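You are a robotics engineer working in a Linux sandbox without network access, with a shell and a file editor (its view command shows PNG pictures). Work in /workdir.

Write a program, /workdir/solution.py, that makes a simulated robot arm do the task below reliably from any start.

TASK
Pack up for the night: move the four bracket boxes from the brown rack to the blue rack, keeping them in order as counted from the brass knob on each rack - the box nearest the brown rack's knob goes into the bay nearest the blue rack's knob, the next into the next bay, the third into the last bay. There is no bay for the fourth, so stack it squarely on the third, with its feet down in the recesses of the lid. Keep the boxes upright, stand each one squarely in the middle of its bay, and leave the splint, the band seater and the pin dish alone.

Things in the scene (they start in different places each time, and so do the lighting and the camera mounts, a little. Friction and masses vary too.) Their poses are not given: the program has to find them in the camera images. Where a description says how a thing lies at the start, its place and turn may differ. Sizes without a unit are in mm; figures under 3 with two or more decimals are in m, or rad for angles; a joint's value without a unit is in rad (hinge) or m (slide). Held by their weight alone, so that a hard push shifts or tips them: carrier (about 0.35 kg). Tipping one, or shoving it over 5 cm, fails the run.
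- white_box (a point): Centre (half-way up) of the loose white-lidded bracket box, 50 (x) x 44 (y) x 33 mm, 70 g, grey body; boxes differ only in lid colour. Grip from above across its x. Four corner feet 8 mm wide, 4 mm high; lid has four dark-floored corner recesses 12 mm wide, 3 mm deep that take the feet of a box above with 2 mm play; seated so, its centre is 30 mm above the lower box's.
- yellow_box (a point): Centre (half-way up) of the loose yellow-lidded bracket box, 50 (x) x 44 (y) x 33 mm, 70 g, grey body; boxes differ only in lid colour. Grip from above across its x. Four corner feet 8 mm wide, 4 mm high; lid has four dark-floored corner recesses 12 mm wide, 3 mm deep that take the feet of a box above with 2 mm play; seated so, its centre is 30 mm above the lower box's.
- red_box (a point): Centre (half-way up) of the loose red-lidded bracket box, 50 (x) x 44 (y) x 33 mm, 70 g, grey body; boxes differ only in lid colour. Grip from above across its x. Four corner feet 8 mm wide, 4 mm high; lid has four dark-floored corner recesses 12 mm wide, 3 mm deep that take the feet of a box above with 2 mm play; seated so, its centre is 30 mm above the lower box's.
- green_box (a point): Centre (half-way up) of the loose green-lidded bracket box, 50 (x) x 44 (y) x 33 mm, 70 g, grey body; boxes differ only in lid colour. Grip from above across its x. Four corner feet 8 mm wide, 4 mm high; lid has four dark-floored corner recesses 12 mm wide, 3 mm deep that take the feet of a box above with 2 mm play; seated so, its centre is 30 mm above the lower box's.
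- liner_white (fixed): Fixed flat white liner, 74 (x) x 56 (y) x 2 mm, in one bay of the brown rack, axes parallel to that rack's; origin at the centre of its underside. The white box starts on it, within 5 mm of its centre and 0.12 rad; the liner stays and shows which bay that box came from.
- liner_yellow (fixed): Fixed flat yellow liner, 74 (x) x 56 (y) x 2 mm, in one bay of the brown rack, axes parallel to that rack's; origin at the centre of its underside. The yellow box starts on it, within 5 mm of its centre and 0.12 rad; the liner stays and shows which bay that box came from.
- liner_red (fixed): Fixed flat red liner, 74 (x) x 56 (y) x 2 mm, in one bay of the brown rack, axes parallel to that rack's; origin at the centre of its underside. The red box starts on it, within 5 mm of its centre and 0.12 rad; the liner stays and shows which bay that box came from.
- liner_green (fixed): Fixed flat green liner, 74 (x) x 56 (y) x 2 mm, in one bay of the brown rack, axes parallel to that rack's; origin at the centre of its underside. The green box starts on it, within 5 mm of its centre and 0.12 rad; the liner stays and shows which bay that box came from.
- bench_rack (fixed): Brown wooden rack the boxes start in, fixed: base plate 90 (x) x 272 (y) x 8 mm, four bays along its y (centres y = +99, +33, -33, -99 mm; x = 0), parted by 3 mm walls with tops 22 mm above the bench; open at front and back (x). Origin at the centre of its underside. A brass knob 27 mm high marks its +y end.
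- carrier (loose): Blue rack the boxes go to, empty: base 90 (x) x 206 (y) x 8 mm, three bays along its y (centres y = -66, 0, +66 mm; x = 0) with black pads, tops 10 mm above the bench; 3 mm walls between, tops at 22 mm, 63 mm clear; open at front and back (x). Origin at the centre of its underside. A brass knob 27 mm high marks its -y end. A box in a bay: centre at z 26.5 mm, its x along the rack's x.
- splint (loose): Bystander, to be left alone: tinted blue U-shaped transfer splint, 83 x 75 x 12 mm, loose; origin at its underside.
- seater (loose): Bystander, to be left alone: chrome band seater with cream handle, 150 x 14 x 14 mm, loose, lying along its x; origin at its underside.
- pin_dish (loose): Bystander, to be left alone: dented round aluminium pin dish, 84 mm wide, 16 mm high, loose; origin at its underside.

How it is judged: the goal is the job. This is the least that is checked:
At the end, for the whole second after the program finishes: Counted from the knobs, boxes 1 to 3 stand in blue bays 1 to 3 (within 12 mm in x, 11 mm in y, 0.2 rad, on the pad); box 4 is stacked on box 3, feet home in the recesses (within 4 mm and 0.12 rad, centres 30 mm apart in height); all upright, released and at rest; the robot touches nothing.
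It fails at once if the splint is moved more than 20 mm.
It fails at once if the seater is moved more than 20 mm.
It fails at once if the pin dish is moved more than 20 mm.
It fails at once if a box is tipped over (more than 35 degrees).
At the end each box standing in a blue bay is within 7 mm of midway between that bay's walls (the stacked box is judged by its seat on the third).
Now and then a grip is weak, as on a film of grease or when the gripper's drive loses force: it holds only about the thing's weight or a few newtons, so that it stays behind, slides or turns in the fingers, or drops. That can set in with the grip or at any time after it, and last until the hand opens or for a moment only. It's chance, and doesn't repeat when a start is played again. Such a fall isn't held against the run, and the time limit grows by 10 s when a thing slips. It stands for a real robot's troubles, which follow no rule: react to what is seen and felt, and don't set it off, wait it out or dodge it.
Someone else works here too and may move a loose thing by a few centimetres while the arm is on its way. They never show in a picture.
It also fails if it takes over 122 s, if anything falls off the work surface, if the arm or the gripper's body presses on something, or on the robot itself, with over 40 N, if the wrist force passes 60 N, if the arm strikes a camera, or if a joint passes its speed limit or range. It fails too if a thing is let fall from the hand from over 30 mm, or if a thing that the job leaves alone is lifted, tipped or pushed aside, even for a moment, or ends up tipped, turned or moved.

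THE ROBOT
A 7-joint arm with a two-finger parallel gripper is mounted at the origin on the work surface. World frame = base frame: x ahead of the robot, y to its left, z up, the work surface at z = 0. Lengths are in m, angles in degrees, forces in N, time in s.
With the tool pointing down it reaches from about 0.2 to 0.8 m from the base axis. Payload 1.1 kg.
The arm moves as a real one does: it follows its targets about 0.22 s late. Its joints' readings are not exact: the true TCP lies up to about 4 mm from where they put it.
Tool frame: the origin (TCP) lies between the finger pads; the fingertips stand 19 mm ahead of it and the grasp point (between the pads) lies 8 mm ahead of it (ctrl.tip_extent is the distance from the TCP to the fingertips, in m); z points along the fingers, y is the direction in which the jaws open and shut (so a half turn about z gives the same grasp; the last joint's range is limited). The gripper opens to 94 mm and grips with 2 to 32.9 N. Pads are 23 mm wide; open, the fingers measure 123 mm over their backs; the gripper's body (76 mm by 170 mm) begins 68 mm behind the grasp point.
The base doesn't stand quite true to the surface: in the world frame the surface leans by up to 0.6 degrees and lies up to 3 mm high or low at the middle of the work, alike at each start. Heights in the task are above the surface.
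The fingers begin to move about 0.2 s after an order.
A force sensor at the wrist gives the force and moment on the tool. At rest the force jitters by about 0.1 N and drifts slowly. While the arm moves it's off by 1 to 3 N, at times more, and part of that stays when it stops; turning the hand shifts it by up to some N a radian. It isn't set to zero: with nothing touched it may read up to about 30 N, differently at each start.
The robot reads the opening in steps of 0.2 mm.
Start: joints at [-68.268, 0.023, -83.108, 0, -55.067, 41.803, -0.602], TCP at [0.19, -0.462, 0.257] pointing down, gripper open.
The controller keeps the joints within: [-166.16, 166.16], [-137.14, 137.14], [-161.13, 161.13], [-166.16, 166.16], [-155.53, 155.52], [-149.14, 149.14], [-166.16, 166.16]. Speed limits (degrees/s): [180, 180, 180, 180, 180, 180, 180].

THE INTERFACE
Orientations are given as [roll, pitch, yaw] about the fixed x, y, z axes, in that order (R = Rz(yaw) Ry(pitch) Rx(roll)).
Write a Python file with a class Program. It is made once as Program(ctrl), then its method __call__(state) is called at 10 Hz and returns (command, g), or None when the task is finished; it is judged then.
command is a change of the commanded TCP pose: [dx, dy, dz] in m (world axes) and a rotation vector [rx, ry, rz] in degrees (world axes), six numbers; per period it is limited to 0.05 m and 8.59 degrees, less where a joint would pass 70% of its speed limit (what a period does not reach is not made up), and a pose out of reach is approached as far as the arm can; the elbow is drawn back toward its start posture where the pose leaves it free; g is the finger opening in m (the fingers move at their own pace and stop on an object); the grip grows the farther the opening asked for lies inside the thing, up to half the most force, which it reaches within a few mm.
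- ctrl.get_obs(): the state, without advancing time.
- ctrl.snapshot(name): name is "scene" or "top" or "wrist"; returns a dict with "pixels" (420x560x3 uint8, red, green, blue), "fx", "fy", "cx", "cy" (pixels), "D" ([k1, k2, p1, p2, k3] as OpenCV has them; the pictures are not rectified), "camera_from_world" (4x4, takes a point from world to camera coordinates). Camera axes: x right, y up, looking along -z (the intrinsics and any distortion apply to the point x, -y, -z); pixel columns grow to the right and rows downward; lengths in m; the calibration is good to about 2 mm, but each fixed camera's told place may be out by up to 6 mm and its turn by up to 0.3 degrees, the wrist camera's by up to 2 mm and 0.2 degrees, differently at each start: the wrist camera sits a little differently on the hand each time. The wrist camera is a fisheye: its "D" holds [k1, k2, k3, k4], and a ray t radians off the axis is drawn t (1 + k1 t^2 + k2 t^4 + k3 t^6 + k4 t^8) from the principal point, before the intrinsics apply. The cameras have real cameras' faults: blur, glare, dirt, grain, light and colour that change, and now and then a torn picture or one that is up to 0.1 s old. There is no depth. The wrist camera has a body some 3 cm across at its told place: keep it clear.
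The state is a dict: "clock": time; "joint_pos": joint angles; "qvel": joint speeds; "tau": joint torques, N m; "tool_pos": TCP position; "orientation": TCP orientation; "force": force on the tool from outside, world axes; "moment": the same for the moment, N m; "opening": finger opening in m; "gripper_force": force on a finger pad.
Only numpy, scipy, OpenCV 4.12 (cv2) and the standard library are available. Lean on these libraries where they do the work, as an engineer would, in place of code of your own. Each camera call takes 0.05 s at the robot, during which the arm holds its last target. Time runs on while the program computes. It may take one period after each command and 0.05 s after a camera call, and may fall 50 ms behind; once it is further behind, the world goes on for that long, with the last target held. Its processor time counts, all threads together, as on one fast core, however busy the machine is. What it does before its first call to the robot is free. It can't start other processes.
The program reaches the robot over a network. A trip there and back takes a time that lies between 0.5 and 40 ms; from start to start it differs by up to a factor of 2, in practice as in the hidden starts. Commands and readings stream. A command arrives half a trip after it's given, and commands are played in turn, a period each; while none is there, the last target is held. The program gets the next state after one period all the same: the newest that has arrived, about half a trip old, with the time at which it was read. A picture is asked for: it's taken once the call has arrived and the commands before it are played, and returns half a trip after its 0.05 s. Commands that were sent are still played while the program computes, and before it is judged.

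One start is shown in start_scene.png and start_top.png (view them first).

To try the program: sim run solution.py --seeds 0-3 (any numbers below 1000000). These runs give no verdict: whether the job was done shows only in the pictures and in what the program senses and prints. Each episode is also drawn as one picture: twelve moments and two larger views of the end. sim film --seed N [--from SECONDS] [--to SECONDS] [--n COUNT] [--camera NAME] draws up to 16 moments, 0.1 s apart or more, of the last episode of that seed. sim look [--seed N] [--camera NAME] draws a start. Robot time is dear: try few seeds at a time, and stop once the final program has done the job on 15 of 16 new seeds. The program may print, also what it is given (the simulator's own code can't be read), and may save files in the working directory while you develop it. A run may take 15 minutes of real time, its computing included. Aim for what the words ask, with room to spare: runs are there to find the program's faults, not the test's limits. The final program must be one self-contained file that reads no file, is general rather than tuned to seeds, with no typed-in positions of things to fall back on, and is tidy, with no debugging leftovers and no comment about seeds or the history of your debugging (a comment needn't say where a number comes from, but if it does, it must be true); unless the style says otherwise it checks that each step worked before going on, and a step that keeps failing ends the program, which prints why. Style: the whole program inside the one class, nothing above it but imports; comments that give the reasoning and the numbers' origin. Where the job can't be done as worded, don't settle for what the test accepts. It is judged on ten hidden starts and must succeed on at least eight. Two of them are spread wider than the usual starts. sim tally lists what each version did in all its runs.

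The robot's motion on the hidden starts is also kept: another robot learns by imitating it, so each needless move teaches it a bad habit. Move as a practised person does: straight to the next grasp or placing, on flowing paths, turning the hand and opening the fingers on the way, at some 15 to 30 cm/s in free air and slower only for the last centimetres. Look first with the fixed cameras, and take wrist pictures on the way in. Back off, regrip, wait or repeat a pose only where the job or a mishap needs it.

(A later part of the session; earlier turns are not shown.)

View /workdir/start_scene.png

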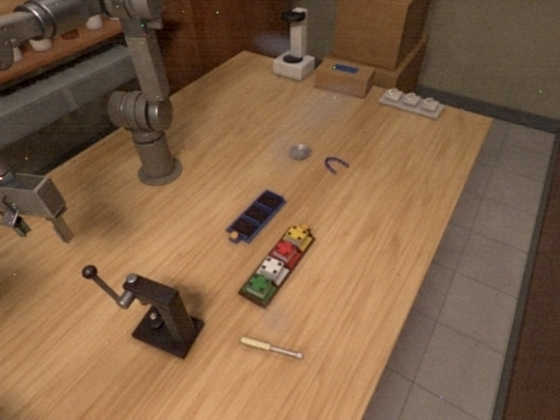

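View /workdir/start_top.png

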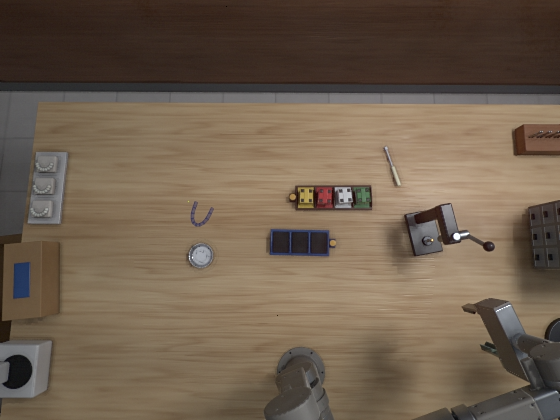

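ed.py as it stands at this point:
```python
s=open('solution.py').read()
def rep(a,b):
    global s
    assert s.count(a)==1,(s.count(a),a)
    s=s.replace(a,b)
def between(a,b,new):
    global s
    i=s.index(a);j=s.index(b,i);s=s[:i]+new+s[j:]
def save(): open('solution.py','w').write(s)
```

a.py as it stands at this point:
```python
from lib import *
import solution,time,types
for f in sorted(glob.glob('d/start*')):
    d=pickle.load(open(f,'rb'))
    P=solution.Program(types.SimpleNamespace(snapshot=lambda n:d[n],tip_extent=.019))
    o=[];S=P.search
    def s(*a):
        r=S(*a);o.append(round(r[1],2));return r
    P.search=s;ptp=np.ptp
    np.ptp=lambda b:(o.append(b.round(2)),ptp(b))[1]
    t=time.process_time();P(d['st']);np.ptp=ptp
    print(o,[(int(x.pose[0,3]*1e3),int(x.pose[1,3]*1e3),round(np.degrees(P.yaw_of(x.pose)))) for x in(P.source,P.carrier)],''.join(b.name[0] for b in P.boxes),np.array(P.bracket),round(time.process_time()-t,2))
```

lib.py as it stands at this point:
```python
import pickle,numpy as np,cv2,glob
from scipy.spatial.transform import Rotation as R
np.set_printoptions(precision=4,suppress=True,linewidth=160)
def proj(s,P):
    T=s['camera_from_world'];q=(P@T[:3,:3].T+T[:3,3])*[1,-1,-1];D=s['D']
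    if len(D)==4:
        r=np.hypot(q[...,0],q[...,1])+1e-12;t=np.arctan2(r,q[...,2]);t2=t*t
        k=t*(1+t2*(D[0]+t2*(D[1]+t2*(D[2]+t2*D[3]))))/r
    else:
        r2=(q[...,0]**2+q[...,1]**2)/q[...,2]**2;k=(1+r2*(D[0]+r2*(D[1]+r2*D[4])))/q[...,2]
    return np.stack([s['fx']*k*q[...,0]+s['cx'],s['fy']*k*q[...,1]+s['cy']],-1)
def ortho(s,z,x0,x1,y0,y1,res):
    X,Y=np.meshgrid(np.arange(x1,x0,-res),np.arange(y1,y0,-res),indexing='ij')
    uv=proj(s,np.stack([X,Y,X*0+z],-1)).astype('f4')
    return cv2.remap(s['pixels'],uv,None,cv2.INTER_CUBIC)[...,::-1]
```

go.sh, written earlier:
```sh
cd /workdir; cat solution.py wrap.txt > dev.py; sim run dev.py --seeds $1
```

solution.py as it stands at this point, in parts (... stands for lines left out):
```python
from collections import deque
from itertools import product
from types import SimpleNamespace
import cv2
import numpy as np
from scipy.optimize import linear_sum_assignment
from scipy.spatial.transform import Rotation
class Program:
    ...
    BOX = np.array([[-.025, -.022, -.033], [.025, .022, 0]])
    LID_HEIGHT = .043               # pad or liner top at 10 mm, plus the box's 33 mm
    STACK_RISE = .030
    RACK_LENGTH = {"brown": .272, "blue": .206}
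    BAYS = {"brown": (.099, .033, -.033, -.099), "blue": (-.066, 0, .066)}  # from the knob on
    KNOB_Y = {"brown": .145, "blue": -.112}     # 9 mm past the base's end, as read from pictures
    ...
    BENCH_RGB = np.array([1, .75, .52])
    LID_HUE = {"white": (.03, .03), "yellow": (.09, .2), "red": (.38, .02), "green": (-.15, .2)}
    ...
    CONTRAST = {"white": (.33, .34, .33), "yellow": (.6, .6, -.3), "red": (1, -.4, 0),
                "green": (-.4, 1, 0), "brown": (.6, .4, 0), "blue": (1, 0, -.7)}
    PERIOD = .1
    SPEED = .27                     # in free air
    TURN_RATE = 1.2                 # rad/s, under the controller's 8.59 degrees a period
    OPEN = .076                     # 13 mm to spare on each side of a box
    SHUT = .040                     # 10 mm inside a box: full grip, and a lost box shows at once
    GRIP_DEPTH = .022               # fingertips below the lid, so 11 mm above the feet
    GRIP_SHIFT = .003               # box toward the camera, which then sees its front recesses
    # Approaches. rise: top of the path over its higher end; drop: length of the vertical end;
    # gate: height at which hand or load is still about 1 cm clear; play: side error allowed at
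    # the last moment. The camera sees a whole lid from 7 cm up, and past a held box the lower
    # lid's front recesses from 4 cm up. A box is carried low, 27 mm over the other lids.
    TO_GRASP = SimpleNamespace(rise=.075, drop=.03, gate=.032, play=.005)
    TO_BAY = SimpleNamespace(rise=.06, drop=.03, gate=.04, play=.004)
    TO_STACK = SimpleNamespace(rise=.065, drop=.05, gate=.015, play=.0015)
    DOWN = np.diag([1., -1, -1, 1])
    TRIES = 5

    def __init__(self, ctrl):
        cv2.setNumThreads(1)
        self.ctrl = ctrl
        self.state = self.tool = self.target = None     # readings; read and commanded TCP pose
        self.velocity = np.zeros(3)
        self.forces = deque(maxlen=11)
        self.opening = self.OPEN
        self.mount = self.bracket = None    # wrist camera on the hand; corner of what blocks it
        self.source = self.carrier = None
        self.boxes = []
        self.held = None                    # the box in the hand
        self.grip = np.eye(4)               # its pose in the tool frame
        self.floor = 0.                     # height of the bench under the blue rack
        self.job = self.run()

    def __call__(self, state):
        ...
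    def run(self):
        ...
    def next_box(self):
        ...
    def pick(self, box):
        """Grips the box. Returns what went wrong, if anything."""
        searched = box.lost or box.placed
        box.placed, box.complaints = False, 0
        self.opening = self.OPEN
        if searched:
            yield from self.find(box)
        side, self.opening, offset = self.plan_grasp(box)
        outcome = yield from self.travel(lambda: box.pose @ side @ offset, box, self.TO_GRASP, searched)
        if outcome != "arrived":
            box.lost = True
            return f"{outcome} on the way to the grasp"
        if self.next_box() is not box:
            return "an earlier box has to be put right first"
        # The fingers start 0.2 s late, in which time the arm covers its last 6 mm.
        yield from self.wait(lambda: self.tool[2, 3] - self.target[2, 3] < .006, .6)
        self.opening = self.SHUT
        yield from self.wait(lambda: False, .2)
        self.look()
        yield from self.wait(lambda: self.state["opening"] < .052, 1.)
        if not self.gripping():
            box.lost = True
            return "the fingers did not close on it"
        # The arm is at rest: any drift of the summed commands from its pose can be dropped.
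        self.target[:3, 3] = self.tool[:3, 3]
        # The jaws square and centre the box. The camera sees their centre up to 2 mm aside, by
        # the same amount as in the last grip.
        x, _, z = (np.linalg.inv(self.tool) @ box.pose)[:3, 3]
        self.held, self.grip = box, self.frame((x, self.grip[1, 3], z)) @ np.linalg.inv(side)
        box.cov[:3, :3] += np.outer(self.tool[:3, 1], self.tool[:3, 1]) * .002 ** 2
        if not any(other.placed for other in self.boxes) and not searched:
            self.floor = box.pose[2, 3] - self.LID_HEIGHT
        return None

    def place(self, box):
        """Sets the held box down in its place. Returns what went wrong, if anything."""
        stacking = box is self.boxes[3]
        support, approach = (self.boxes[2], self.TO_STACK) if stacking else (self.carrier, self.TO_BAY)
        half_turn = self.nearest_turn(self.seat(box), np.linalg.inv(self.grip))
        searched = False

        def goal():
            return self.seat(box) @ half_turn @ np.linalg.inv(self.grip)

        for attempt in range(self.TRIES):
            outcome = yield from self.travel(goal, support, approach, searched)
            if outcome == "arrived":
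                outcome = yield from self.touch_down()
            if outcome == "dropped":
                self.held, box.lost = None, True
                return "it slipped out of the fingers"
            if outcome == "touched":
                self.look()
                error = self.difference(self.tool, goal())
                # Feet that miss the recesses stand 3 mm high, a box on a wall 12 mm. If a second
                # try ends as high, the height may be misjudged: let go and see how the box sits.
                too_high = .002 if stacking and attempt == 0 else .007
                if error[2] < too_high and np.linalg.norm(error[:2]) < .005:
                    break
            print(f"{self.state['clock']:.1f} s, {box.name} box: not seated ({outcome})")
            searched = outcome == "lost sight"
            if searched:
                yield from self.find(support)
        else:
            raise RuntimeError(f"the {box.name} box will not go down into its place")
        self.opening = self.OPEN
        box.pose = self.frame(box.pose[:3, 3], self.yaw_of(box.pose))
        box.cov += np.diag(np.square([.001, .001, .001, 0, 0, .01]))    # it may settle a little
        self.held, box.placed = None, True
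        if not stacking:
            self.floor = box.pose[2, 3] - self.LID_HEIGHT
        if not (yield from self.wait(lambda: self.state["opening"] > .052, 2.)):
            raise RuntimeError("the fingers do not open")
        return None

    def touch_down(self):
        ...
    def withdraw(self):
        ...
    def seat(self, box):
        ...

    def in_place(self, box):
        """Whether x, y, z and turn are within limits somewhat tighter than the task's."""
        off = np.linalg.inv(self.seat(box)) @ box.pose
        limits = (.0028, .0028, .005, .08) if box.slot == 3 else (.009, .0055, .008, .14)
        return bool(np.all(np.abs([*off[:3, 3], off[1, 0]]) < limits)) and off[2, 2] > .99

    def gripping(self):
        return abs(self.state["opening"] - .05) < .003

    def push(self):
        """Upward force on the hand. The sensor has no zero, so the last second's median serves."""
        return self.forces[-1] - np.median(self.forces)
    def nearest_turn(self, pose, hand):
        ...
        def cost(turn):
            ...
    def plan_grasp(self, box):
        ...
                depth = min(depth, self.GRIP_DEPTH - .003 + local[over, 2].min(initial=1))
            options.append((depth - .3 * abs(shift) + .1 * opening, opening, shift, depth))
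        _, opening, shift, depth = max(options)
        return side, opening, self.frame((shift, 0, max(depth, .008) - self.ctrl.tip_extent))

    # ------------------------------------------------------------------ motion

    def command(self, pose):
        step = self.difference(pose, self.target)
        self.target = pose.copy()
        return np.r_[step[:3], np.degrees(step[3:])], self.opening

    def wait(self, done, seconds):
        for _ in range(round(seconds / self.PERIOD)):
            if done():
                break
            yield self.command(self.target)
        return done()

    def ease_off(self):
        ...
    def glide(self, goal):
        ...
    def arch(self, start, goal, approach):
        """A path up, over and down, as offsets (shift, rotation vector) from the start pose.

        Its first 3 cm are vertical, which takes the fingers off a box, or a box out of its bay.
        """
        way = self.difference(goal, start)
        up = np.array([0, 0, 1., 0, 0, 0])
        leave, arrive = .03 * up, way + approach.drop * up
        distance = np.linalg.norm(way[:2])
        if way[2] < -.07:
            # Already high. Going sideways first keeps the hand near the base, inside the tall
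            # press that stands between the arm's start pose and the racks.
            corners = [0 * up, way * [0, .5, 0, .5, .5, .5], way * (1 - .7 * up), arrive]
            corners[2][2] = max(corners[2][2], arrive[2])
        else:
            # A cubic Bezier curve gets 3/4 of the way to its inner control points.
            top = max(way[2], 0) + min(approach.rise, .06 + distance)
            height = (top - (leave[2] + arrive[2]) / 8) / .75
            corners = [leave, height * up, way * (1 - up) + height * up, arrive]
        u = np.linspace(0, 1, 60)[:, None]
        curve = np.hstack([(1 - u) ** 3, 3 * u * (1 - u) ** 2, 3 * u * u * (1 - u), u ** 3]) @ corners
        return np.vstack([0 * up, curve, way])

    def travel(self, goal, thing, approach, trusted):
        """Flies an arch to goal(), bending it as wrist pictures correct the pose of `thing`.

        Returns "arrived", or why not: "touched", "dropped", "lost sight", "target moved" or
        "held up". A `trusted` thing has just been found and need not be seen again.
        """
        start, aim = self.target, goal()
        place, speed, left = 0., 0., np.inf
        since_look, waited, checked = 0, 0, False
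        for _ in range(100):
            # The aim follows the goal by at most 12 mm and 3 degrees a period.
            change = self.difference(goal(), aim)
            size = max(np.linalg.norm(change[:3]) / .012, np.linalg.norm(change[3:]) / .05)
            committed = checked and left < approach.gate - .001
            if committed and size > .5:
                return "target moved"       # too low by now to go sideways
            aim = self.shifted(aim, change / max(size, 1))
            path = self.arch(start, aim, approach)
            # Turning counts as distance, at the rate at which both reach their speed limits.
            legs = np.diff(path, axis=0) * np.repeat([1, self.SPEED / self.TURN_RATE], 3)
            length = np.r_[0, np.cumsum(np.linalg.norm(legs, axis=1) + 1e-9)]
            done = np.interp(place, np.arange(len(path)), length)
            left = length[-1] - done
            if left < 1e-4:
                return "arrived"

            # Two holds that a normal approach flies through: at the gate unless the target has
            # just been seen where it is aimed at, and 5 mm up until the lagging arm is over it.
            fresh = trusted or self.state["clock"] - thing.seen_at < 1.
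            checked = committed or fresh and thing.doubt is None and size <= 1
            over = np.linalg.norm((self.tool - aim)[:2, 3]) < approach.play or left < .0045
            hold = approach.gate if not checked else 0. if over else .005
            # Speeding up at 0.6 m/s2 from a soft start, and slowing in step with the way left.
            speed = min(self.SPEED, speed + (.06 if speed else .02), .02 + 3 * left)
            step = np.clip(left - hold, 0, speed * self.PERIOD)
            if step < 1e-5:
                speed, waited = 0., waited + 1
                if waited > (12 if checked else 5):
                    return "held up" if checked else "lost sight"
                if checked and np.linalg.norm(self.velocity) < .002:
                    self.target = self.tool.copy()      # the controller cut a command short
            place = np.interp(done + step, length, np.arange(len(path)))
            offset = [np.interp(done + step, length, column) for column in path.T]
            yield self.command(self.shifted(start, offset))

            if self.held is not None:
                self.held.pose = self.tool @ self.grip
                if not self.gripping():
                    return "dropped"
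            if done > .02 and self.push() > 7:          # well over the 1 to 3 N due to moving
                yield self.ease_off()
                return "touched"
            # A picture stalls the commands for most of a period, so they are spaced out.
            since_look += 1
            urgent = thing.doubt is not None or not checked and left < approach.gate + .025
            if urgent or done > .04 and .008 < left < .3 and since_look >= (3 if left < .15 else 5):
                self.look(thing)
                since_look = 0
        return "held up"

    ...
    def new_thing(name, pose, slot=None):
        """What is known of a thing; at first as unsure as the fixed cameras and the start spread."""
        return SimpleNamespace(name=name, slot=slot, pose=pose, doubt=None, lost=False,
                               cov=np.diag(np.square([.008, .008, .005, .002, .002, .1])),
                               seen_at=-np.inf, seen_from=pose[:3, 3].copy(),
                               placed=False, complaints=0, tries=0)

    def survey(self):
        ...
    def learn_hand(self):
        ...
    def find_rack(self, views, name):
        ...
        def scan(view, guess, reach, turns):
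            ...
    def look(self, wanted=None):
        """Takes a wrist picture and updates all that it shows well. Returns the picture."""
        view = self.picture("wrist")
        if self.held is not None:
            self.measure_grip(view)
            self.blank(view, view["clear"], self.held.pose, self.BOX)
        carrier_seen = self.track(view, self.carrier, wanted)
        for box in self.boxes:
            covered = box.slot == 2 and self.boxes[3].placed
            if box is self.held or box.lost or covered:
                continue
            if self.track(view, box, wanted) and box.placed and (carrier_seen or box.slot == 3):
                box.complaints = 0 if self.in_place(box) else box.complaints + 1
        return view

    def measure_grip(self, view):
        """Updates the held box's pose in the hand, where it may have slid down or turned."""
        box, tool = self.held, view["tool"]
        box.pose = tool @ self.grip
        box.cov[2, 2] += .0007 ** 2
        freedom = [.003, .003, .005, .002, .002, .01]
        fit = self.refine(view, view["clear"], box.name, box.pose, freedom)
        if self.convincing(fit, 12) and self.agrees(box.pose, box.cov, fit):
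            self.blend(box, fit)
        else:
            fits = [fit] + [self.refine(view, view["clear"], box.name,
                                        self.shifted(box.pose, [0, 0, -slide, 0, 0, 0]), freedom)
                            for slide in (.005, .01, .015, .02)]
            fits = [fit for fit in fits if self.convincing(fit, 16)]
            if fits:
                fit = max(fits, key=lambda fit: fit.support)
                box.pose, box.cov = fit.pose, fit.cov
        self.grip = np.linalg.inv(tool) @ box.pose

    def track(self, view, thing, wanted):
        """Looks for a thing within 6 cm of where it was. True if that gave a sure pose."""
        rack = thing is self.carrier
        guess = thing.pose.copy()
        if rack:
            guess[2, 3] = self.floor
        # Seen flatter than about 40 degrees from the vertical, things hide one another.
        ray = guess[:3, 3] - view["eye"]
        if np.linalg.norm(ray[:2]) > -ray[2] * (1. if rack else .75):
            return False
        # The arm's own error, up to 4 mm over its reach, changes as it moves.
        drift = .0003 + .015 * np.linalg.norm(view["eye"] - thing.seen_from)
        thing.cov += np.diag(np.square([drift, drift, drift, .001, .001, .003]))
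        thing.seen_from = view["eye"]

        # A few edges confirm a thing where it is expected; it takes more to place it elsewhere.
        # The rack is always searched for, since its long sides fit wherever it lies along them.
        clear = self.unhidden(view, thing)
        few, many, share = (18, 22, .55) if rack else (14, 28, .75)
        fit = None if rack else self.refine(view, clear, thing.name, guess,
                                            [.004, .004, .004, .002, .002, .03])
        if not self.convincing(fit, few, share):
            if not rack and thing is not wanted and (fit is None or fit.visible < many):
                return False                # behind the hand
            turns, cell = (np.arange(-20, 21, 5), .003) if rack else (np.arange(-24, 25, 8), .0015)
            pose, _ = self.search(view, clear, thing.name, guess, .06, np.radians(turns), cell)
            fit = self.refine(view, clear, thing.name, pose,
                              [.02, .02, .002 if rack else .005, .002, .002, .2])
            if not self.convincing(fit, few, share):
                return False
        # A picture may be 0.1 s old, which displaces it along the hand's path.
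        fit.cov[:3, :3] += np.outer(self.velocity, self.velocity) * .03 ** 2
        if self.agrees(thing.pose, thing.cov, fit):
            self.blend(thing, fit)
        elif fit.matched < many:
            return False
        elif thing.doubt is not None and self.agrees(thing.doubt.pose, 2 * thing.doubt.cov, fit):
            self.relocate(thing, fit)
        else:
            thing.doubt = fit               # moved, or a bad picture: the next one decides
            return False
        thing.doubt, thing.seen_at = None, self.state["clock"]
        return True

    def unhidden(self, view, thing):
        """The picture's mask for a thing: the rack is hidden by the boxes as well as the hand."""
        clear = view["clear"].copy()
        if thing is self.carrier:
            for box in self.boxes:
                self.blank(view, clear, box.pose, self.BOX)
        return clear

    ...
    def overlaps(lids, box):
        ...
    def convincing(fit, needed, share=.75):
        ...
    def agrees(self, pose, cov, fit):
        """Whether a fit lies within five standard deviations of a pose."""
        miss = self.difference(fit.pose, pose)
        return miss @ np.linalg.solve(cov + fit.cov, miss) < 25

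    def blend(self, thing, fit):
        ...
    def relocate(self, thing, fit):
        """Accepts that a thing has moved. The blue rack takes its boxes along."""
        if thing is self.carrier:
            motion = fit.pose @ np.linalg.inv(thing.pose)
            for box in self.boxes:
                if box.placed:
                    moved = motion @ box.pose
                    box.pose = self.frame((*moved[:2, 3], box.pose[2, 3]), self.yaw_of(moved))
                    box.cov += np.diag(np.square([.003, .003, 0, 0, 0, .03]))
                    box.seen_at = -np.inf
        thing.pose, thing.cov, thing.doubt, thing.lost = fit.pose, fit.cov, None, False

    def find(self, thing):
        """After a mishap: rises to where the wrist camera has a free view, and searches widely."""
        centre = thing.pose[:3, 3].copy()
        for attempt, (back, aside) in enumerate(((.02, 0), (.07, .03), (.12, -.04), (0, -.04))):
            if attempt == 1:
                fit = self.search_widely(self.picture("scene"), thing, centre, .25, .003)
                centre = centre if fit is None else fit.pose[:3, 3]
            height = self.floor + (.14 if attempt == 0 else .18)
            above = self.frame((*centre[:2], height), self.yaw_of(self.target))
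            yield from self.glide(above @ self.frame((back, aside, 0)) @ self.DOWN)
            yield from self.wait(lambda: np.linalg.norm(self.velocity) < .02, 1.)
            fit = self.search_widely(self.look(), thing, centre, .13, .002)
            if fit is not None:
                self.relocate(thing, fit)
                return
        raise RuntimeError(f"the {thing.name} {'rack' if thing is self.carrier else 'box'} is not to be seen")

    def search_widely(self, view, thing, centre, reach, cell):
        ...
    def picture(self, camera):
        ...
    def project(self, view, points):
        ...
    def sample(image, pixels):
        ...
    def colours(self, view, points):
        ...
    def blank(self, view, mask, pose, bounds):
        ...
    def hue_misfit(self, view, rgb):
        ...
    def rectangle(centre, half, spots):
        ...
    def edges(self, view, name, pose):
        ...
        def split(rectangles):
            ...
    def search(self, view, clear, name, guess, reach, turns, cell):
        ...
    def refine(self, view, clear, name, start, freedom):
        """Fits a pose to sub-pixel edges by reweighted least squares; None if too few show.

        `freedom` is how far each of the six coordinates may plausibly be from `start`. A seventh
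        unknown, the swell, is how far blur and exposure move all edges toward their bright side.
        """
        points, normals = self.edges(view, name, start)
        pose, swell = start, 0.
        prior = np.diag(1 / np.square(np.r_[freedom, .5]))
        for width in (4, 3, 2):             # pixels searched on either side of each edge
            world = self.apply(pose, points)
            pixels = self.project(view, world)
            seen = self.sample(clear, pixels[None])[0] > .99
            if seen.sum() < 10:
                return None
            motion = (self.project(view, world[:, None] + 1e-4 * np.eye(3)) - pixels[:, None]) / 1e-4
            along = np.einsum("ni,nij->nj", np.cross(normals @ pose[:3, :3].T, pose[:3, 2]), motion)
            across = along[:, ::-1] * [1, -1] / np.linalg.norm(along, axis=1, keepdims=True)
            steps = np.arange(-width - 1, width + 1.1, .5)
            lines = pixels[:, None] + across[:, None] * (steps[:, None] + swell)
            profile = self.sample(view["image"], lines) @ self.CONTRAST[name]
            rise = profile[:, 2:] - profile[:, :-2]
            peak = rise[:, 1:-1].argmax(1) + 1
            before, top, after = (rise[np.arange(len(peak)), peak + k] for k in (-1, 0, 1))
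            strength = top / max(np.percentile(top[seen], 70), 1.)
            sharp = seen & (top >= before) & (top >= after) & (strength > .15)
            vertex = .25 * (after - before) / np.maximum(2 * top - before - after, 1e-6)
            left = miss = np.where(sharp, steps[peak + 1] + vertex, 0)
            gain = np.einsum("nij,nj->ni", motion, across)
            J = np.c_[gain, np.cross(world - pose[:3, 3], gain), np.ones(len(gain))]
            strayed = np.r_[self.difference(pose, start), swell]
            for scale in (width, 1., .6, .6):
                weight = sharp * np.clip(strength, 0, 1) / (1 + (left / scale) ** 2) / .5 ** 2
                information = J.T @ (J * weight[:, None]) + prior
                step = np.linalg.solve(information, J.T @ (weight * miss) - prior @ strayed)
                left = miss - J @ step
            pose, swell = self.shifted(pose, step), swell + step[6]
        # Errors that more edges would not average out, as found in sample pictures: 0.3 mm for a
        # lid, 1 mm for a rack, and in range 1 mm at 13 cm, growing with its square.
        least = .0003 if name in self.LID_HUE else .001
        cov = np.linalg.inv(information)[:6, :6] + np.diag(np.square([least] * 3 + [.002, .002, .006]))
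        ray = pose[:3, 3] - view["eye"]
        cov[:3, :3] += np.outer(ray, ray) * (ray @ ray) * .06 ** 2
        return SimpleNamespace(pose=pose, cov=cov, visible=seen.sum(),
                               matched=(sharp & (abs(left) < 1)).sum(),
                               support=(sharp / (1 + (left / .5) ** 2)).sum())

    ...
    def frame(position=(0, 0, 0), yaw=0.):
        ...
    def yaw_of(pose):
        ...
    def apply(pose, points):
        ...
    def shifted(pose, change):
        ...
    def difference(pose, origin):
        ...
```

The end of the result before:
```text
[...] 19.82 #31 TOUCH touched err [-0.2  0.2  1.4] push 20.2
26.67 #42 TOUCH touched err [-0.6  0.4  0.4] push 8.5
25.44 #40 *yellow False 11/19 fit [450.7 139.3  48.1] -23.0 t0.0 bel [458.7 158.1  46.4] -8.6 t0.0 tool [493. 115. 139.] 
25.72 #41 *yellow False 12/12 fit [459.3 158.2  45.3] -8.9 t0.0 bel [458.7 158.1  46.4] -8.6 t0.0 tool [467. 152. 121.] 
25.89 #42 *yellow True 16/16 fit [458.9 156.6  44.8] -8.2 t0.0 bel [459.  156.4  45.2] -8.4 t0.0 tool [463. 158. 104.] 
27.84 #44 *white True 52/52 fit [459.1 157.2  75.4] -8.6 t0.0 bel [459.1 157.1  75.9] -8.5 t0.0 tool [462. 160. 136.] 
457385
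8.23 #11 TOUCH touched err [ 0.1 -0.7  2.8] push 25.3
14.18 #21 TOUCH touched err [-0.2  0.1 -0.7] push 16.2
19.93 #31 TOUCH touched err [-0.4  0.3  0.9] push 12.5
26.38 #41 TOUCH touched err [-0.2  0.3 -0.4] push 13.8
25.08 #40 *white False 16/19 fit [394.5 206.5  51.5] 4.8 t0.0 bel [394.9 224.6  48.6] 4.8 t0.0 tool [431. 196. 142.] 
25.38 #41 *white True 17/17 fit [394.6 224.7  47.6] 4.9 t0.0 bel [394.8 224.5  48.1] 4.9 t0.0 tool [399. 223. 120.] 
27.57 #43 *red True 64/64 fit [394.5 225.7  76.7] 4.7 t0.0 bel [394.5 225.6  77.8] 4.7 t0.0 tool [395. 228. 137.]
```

```bash
cd /workdir; python3 - <<'E'
from ed import *
rep("rise=.065, drop=.05, gate=.015","rise=.06, drop=.045, gate=.015")
rep("""        # The arm is at rest: any drift of the summed commands from its pose can be dropped.
        self.target[:3, 3] = self.tool[:3, 3]
""","")
rep("""        outcome = yield from self.travel(lambda: box.pose @ side @ offset, box, self.TO_GRASP, searched)""",
"""        outcome = yield from self.travel(lambda: box.pose @ side @ offset, self.TO_GRASP,
                                         lambda: self.confirmed(box, searched), box)""")
between("    def place(self","        self.opening = self.OPEN\n        box.pose = self.frame(",'''    def place(self, box):
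        """Sets the held box down in its place. Returns what went wrong, if anything."""
        stacking = box is self.boxes[3]
        support = self.boxes[2] if stacking else self.carrier
        approach = self.TO_STACK if stacking else self.TO_BAY
        half_turn = self.nearest_turn(self.seat(box), np.linalg.inv(self.grip))

        def goal(above=.002):               # heights are good to 2 mm; the rest goes by touch
            return self.seat(box) @ self.frame((0, 0, above)) @ half_turn @ np.linalg.inv(self.grip)

        def ready():
            # The held box hides most of the lower lid. That was measured when the hand left it,
            # which holds as long as the rack has not moved and no glimpse says otherwise.
            known = not stacking or not support.missing and support.doubt is None
            return known and self.confirmed(self.carrier, attempt > 0)

        for attempt in range(self.TRIES):
            outcome = yield from self.travel(goal, approach, ready)
            if outcome == "arrived":
                outcome = yield from self.touch_down()
            if outcome == "dropped":
                self.held, box.lost = None, True
                return "it slipped out of the fingers"
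            if outcome == "touched":
                self.look()
                error = self.difference(self.tool, goal(0))
                # Feet that miss the recesses stand 3 mm high, a box on a wall 12 mm. If a second
                # try ends as high, the height may be misjudged: let go and see how the box sits.
                too_high = .002 if stacking and attempt == 0 else .007
                if error[2] < too_high and np.linalg.norm(error[:2]) < .005:
                    break
            print(f"{self.state['clock']:.1f} s, {box.name} box: not seated ({outcome})")
            yield from self.find(support)
        else:
            raise RuntimeError(f"the {box.name} box will not go down into its place")
''')
rep('''    def gripping(self):''','''    def confirmed(self, thing, just_found):
        """Whether a thing was seen within the last second, or searched out, and is not in doubt."""
        return thing.doubt is None and (just_found or self.state["clock"] - thing.seen_at < 1.)

    def gripping(self):''')
between("    def command(self","    def wait(",'''    def command(self, pose):
        """The step toward a pose, kept inside the controller's limits so that none of it is lost."""
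        step = self.difference(pose, self.target)
        step /= max(1, np.linalg.norm(step[:3]) / .04, np.linalg.norm(step[3:]) / .14)
        self.target = self.shifted(self.target, step)
        return np.r_[step[:3], np.degrees(step[3:])], self.opening

''')
rep("""        if way[2] < -.07:
""","""        if start[2, 3] > self.floor + .12:
""")
rep("top = max(way[2], 0) + min(approach.rise, .06 + distance)","top = max(way[2] + approach.rise, .04)")
rep("        distance = np.linalg.norm(way[:2])\n","")
between("    def travel(self","        start, aim =",'''    def travel(self, goal, approach, ready, wanted=None):
        """Flies an arch to goal(), bending it as wrist pictures correct that pose.

        The last part is flown only if ready(). Returns "arrived", or why not: "touched",
        "dropped", "lost sight", "target moved" or "held up".
        """
''')
rep("since_look, waited, checked = 0, 0, False","since_look, waited, checked, lifted = 0, 0, False, start[2, 3] > self.floor + .12")
rep("""            fresh = trusted or self.state["clock"] - thing.seen_at < 1.
            checked = committed or fresh and thing.doubt is None and size <= 1""","""            checked = committed or ready() and size <= 1""")
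rep("""                if waited > (12 if checked else 5):
                    return "held up" if checked else "lost sight"
                if checked and np.linalg.norm(self.velocity) < .002:
                    self.target = self.tool.copy()      # the controller cut a command short
""","""                if waited > (20 if checked else 3):     # a joint can stick for a second
                    return "held up" if checked else "lost sight"
""")
between("            # A picture stalls","        return \"held up\"\n\n    # ---",'''            # A picture stalls the commands for most of a period, so they are spaced out: one
            # after the lift, of the box taken or left, and then more often toward the goal.
            since_look += 1
            if not lifted:
                due = lifted = self.tool[2, 3] > start[2, 3] + .022
            elif left < approach.gate + .06 and not committed and not ready():
                due = True
            else:
                due = .008 < left < .3 and since_look >= (3 if left < .15 else 5)
            if due:
                self.look(wanted)
                since_look = 0
''')
rep("doubt=None, lost=False,","doubt=None, missing=False, lost=False,")
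between("        carrier_seen = self.track(","    def measure_grip",'''        covered = self.boxes[2] if self.boxes[3].pose[2, 3] > self.floor + .06 and self.held is None else None
        seen = [box for box in self.boxes if box is not self.held and box is not covered
                and not box.lost and self.track(view, box, True, box is wanted) and box.placed]
        # The rack's long sides fit wherever it lies along them, so it is searched for afresh
        # unless a box in it shows that it has stayed put.
        rack_seen = self.track(view, self.carrier, any(map(self.in_place, seen)), True)
        for box in seen:
            if rack_seen or box.slot == 3:
                box.complaints = 0 if self.in_place(box) else box.complaints + 1
        return view

''')
between("    def track(","    def unhidden(",'''    def track(self, view, thing, expected, wanted):
        """Updates a thing's pose from a wrist picture. True if that gave a sure pose.

        If `expected`, it is first fitted where it was. Failing that it is searched for within
        6 cm, unless it should be behind the hand anyway and is not `wanted`.
        """
        rack = thing is self.carrier
        guess = thing.pose.copy()
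        if rack:
            guess[2, 3] = self.floor
        # Seen flatter than about 40 degrees from the vertical, things hide one another.
        ray = guess[:3, 3] - view["eye"]
        if np.linalg.norm(ray[:2]) > -ray[2] * (1. if rack else .75):
            return False

        # A few edges confirm a thing where it is expected; it takes more to place it elsewhere.
        clear = self.unhidden(view, thing)
        few, many, share = (18, 22, .55) if rack else (14, 28, .75)
        height = .002 if rack else .005
        fit = None
        if expected:
            fit = self.refine(view, clear, thing.name, guess, [.004, .004, height, .002, .002, .03])
        if not self.convincing(fit, few, share):
            visible = 0 if fit is None else fit.visible
            thing.missing |= visible >= few and fit.matched < visible / 2
            if visible < many and not (wanted or thing.missing):
                return False
            turns, cell = (np.arange(-20, 21, 5), .003) if rack else (np.arange(-24, 25, 8), .0015)
            pose, _ = self.search(view, clear, thing.name, guess, .06, np.radians(turns), cell)
            fit = self.refine(view, clear, thing.name, pose, [.02, .02, height, .002, .002, .2])
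            if not self.convincing(fit, many, share):
                return False

        # A fit counts for less the farther the hand is from the thing, as the arm's own error
        # changes over its reach; the less of it shows; and along the path of a moving hand.
        error = .012 * np.linalg.norm((view["tool"] - guess)[:2, 3]) + .0006 * (32 / fit.matched) ** 3 * (not rack)
        fit.cov += np.diag(np.square([error, error, error, 0, 0, 10 * error]))
        fit.cov[:3, :3] += np.outer(self.velocity, self.velocity) * .006 ** 2
        if self.agrees(thing.pose, thing.cov, fit):
            thing.cov += np.diag(np.square([3e-4, 3e-4, 3e-4, .001, .001, .003]))   # old views fade
            self.blend(thing, fit)
        elif fit.matched < many:
            return False
        elif thing.doubt is not None and self.agrees(thing.doubt.pose, 2 * thing.doubt.cov, fit):
            self.relocate(thing, fit)
        else:
            thing.doubt = fit               # moved, or an old or torn picture: the next decides
            return False
        thing.missing &= fit.matched < many
        thing.doubt, thing.seen_at = None, self.state["clock"]
        return True

''')
rep('''within five standard deviations''','''within four standard deviations''')
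rep("miss) < 25","miss) < 16")
between("        if thing is self.carrier:\n            motion","    def find(",'''        change = self.difference(fit.pose, thing.pose)
        if thing is self.carrier and np.linalg.norm(change[:2]) + .066 * abs(change[5]) > .008:
            motion = fit.pose @ np.linalg.inv(thing.pose)
            for box in self.boxes:
                if box.placed and self.in_place(box):
                    moved = motion @ box.pose
                    box.pose = self.frame((*moved[:2, 3], box.pose[2, 3]), self.yaw_of(moved))
                    box.cov += np.diag(np.square([.003, .003, 0, 0, 0, .03]))
                    box.missing = True      # until it has been seen well again
        thing.pose, thing.cov, thing.doubt = fit.pose, fit.cov, None
        thing.missing = thing.lost = False

''')
rep("""            yield from self.glide(above @ self.frame((back, aside, 0)) @ self.DOWN)
            yield from self.wait(lambda: np.linalg.norm(self.velocity) < .02, 1.)
""","""            above = above @ self.frame((back, aside, 0)) @ self.DOWN
            above[:2, 3] *= min(1, .77 / np.linalg.norm(above[:2, 3]))      # within reach
            yield from self.glide(above)
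            if not (yield from self.wait(lambda: np.linalg.norm((self.tool - above)[:3, 3]) < .008, 2.)):
                self.target = self.tool.copy()      # the controller has cut some command short
""")
rep("& (strength > .15)","& (strength > .15) & (top > .012 * view[\"level\"])")
save()
w=open('wrap.txt').read()
w=w.replace("def track(s,v,t,w):","def track(s,v,t,x,w):").replace("Base.track(s,v,t,w)","Base.track(s,v,t,x,w)").replace("'*' if t is w","'*' if w").replace("{'DOUBT' if t.doubt else ''}","{'DOUBT' if t.doubt else ''}{'MISSING' if t.missing else ''}").replace("TRAVEL {t.name}","TRAVEL")
open('wrap.txt','w').write(w)
E
cat > weak.py <<'E'
from lib import *
import sys,os
for f in sorted(glob.glob('d/run*'),key=os.path.getmtime)[-int(sys.argv[1]):]:
    log,pics,ev=pickle.load(open(f,'rb'))
    print(f,len(pics),[(round(st['clock'],1),round(st['gripper_force'],1)) for st,T,g in log if g<.045 and abs(st['opening']-.05)<.0005 and st['gripper_force']<14][::2])
    for e in ev:
        if 'DOUBT' in e or 'MISSING' in e: print('   ',e)
    print('   ',[e.split('err')[1] for e in ev if 'TOUCH' in e])
E
python3 weak.py 8 | grep run; bash go.sh 2,6,8,9 | grep -v drawn; python3 weak.py 4
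```

```text
d/run389202.pkl 49 []
d/run587961.pkl 58 [(23.5, 5.3), (23.7, 5.2)]
d/run499637.pkl 44 []
d/run515237.pkl 46 []
d/run456565.pkl 45 []
d/run282218.pkl 71 []
d/run457385.pkl 44 []
d/run290989.pkl 56 []
seed 2: ran (30.6 s, 0.27 s of it while the program computed)
  peaks (forces smoothed over 0.04 s; joint_speed as a share of its limit): {'wrist_N': 9.53, 'joint_speed': 0.31}; upsets: ['carrier was moved 19 mm at 3.9 s']
  printed:
    5.9 reloc blue [709.   49.   -1.4] -7.9 t0.0 -> [724.   39.5  -1.6] -7.3 t0.1
    Packed, from the knob: red, white, green, yellow
    log 282218 final [('red', '[ 1.  -2.2 -0.7] 0.8 t0.0'), ('white', '[ 0.4 -0.8  0.5] 0.0 t0.0'), ('green', '[ 0.5 -0.7 -0.4] -0.0 t0.0'), ('yellow', '[0.5 0.1 0.7] -0.2 t0.0')]
seed 6: ran (28.48 s, 0.23 s of it while the program computed)
  peaks (forces smoothed over 0.04 s; joint_speed as a share of its limit): {'wrist_N': 10.04, 'joint_speed': 0.3}
  printed:
    Packed, from the knob: white, yellow, green, red
    log 290989 final [('white', '[ 0.7 -0.4  0.3] 0.0 t0.1'), ('yellow', '[ 0.8  0.6 -0.3] 0.0 t0.0'), ('green', '[ 0.5  0.3 -0.3] 0.1 t0.0'), ('red', '[ 0.9 -0.3  0.3] 0.0 t0.0')]
seed 8: ran (28.69 s, 0.22 s of it while the program computed)
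  peaks (forces smoothed over 0.04 s; joint_speed as a share of its limit): {'wrist_N': 10.37, 'joint_speed': 0.29}; upsets: ['carrier was moved 16 mm at 6.0 s']
  printed:
    6.5 reloc blue [660.9 -85.2  -0.7] -2.6 t0.1 -> [667.8 -71.9   2.8] -2.0 t0.1
    Packed, from the knob: white, yellow, red, green
    log 130075 final [('white', '[ 0.2 -0.6  0.4] 0.4 t0.1'), ('yellow', '[0.  0.2 0. ] 0.0 t0.1'), ('red', '[ 0.7 -0.1 -0.8] -0.2 t0.0'), ('green', '[ 0.2 -0.  -0.6] -0.2 t0.0')]
seed 9: ran (27.6 s, 0.2 s of it while the program computed)
  peaks (forces smoothed over 0.04 s; joint_speed as a share of its limit): {'wrist_N': 11.35, 'joint_speed': 0.28}; upsets: ['carrier was moved 22 mm at 2.5 s']
  printed:
    3.4 reloc blue [ 421.3 -121.7   -0.3] 7.2 t0.0 -> [ 400.1 -132.4    1.2] 7.1 t0.0
    Packed, from the knob: white, red, green, yellow
    log 566804 final [('white', '[-0.2 -2.1  1.9] 0.0 t0.1'), ('red', '[ 0.1 -1.8  0.4] -0.1 t0.0'), ('green', '[-0.1 -0.4 -0.1] -0.1 t0.0'), ('yellow', '[ 0.2 -0.4  1.3] -0.2 t0.0')]
4 run
d/run566804.pkl 42 []
    3.01 #4 *blue False 89/110 fit [ 401.  -132.7    1.1] 7.2 t0.0 bel [ 421.3 -121.7   -0.3] 7.2 t0.0 tool [447.  -9. 172.] DOUBT
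    [' [ 0.3 -0.3 -0.5] push 10.3', ' [ 0.2 -0.3 -2.7] push 10.6', ' [ 0.2 -0.6 -2.6] push 11.6', ' [ 0.2 -0.5 -0.5] push 9.2']
d/run282218.pkl 46 []
    5.52 #8 *blue False 60/105 fit [722.6  38.7   1.6] -7.0 t0.1 bel [709.   49.   -1.4] -7.9 t0.0 tool [517.  76.  81.] DOUBT
    [' [ 0.6 -0.3 -2.6] push 9.4', ' [ 0.4 -0.3 -1.7] push 6.0', ' [ 0.4 -0.6 -3.1] push 4.1', ' [ 0.6 -0.1 -1.2] push 3.3']
d/run130075.pkl 44 []
    6.14 #9 *blue False 75/110 fit [667.4 -72.3   4.6] -2.3 t0.1 bel [660.9 -85.2  -0.7] -2.6 t0.1 tool [573.  10. 109.] DOUBT
    [' [ 0.5 -0.4 -2.8] push 9.1', ' [ 0.3 -0.3 -2. ] push 5.6', ' [ 0.6 -0.6 -2.5] push 10.4', ' [ 0.3 -0.2 -2.5] push 5.2']
d/run290989.pkl 42 []
    [' [ 0.4 -0.3 -2.7] push 9.6', ' [ 0.4  0.8 -1.8] push 4.7', ' [ 0.3 -0.3 -3.7] push 8.4', ' [ 0.5 -0.5 -2.1] push 3.4']
```

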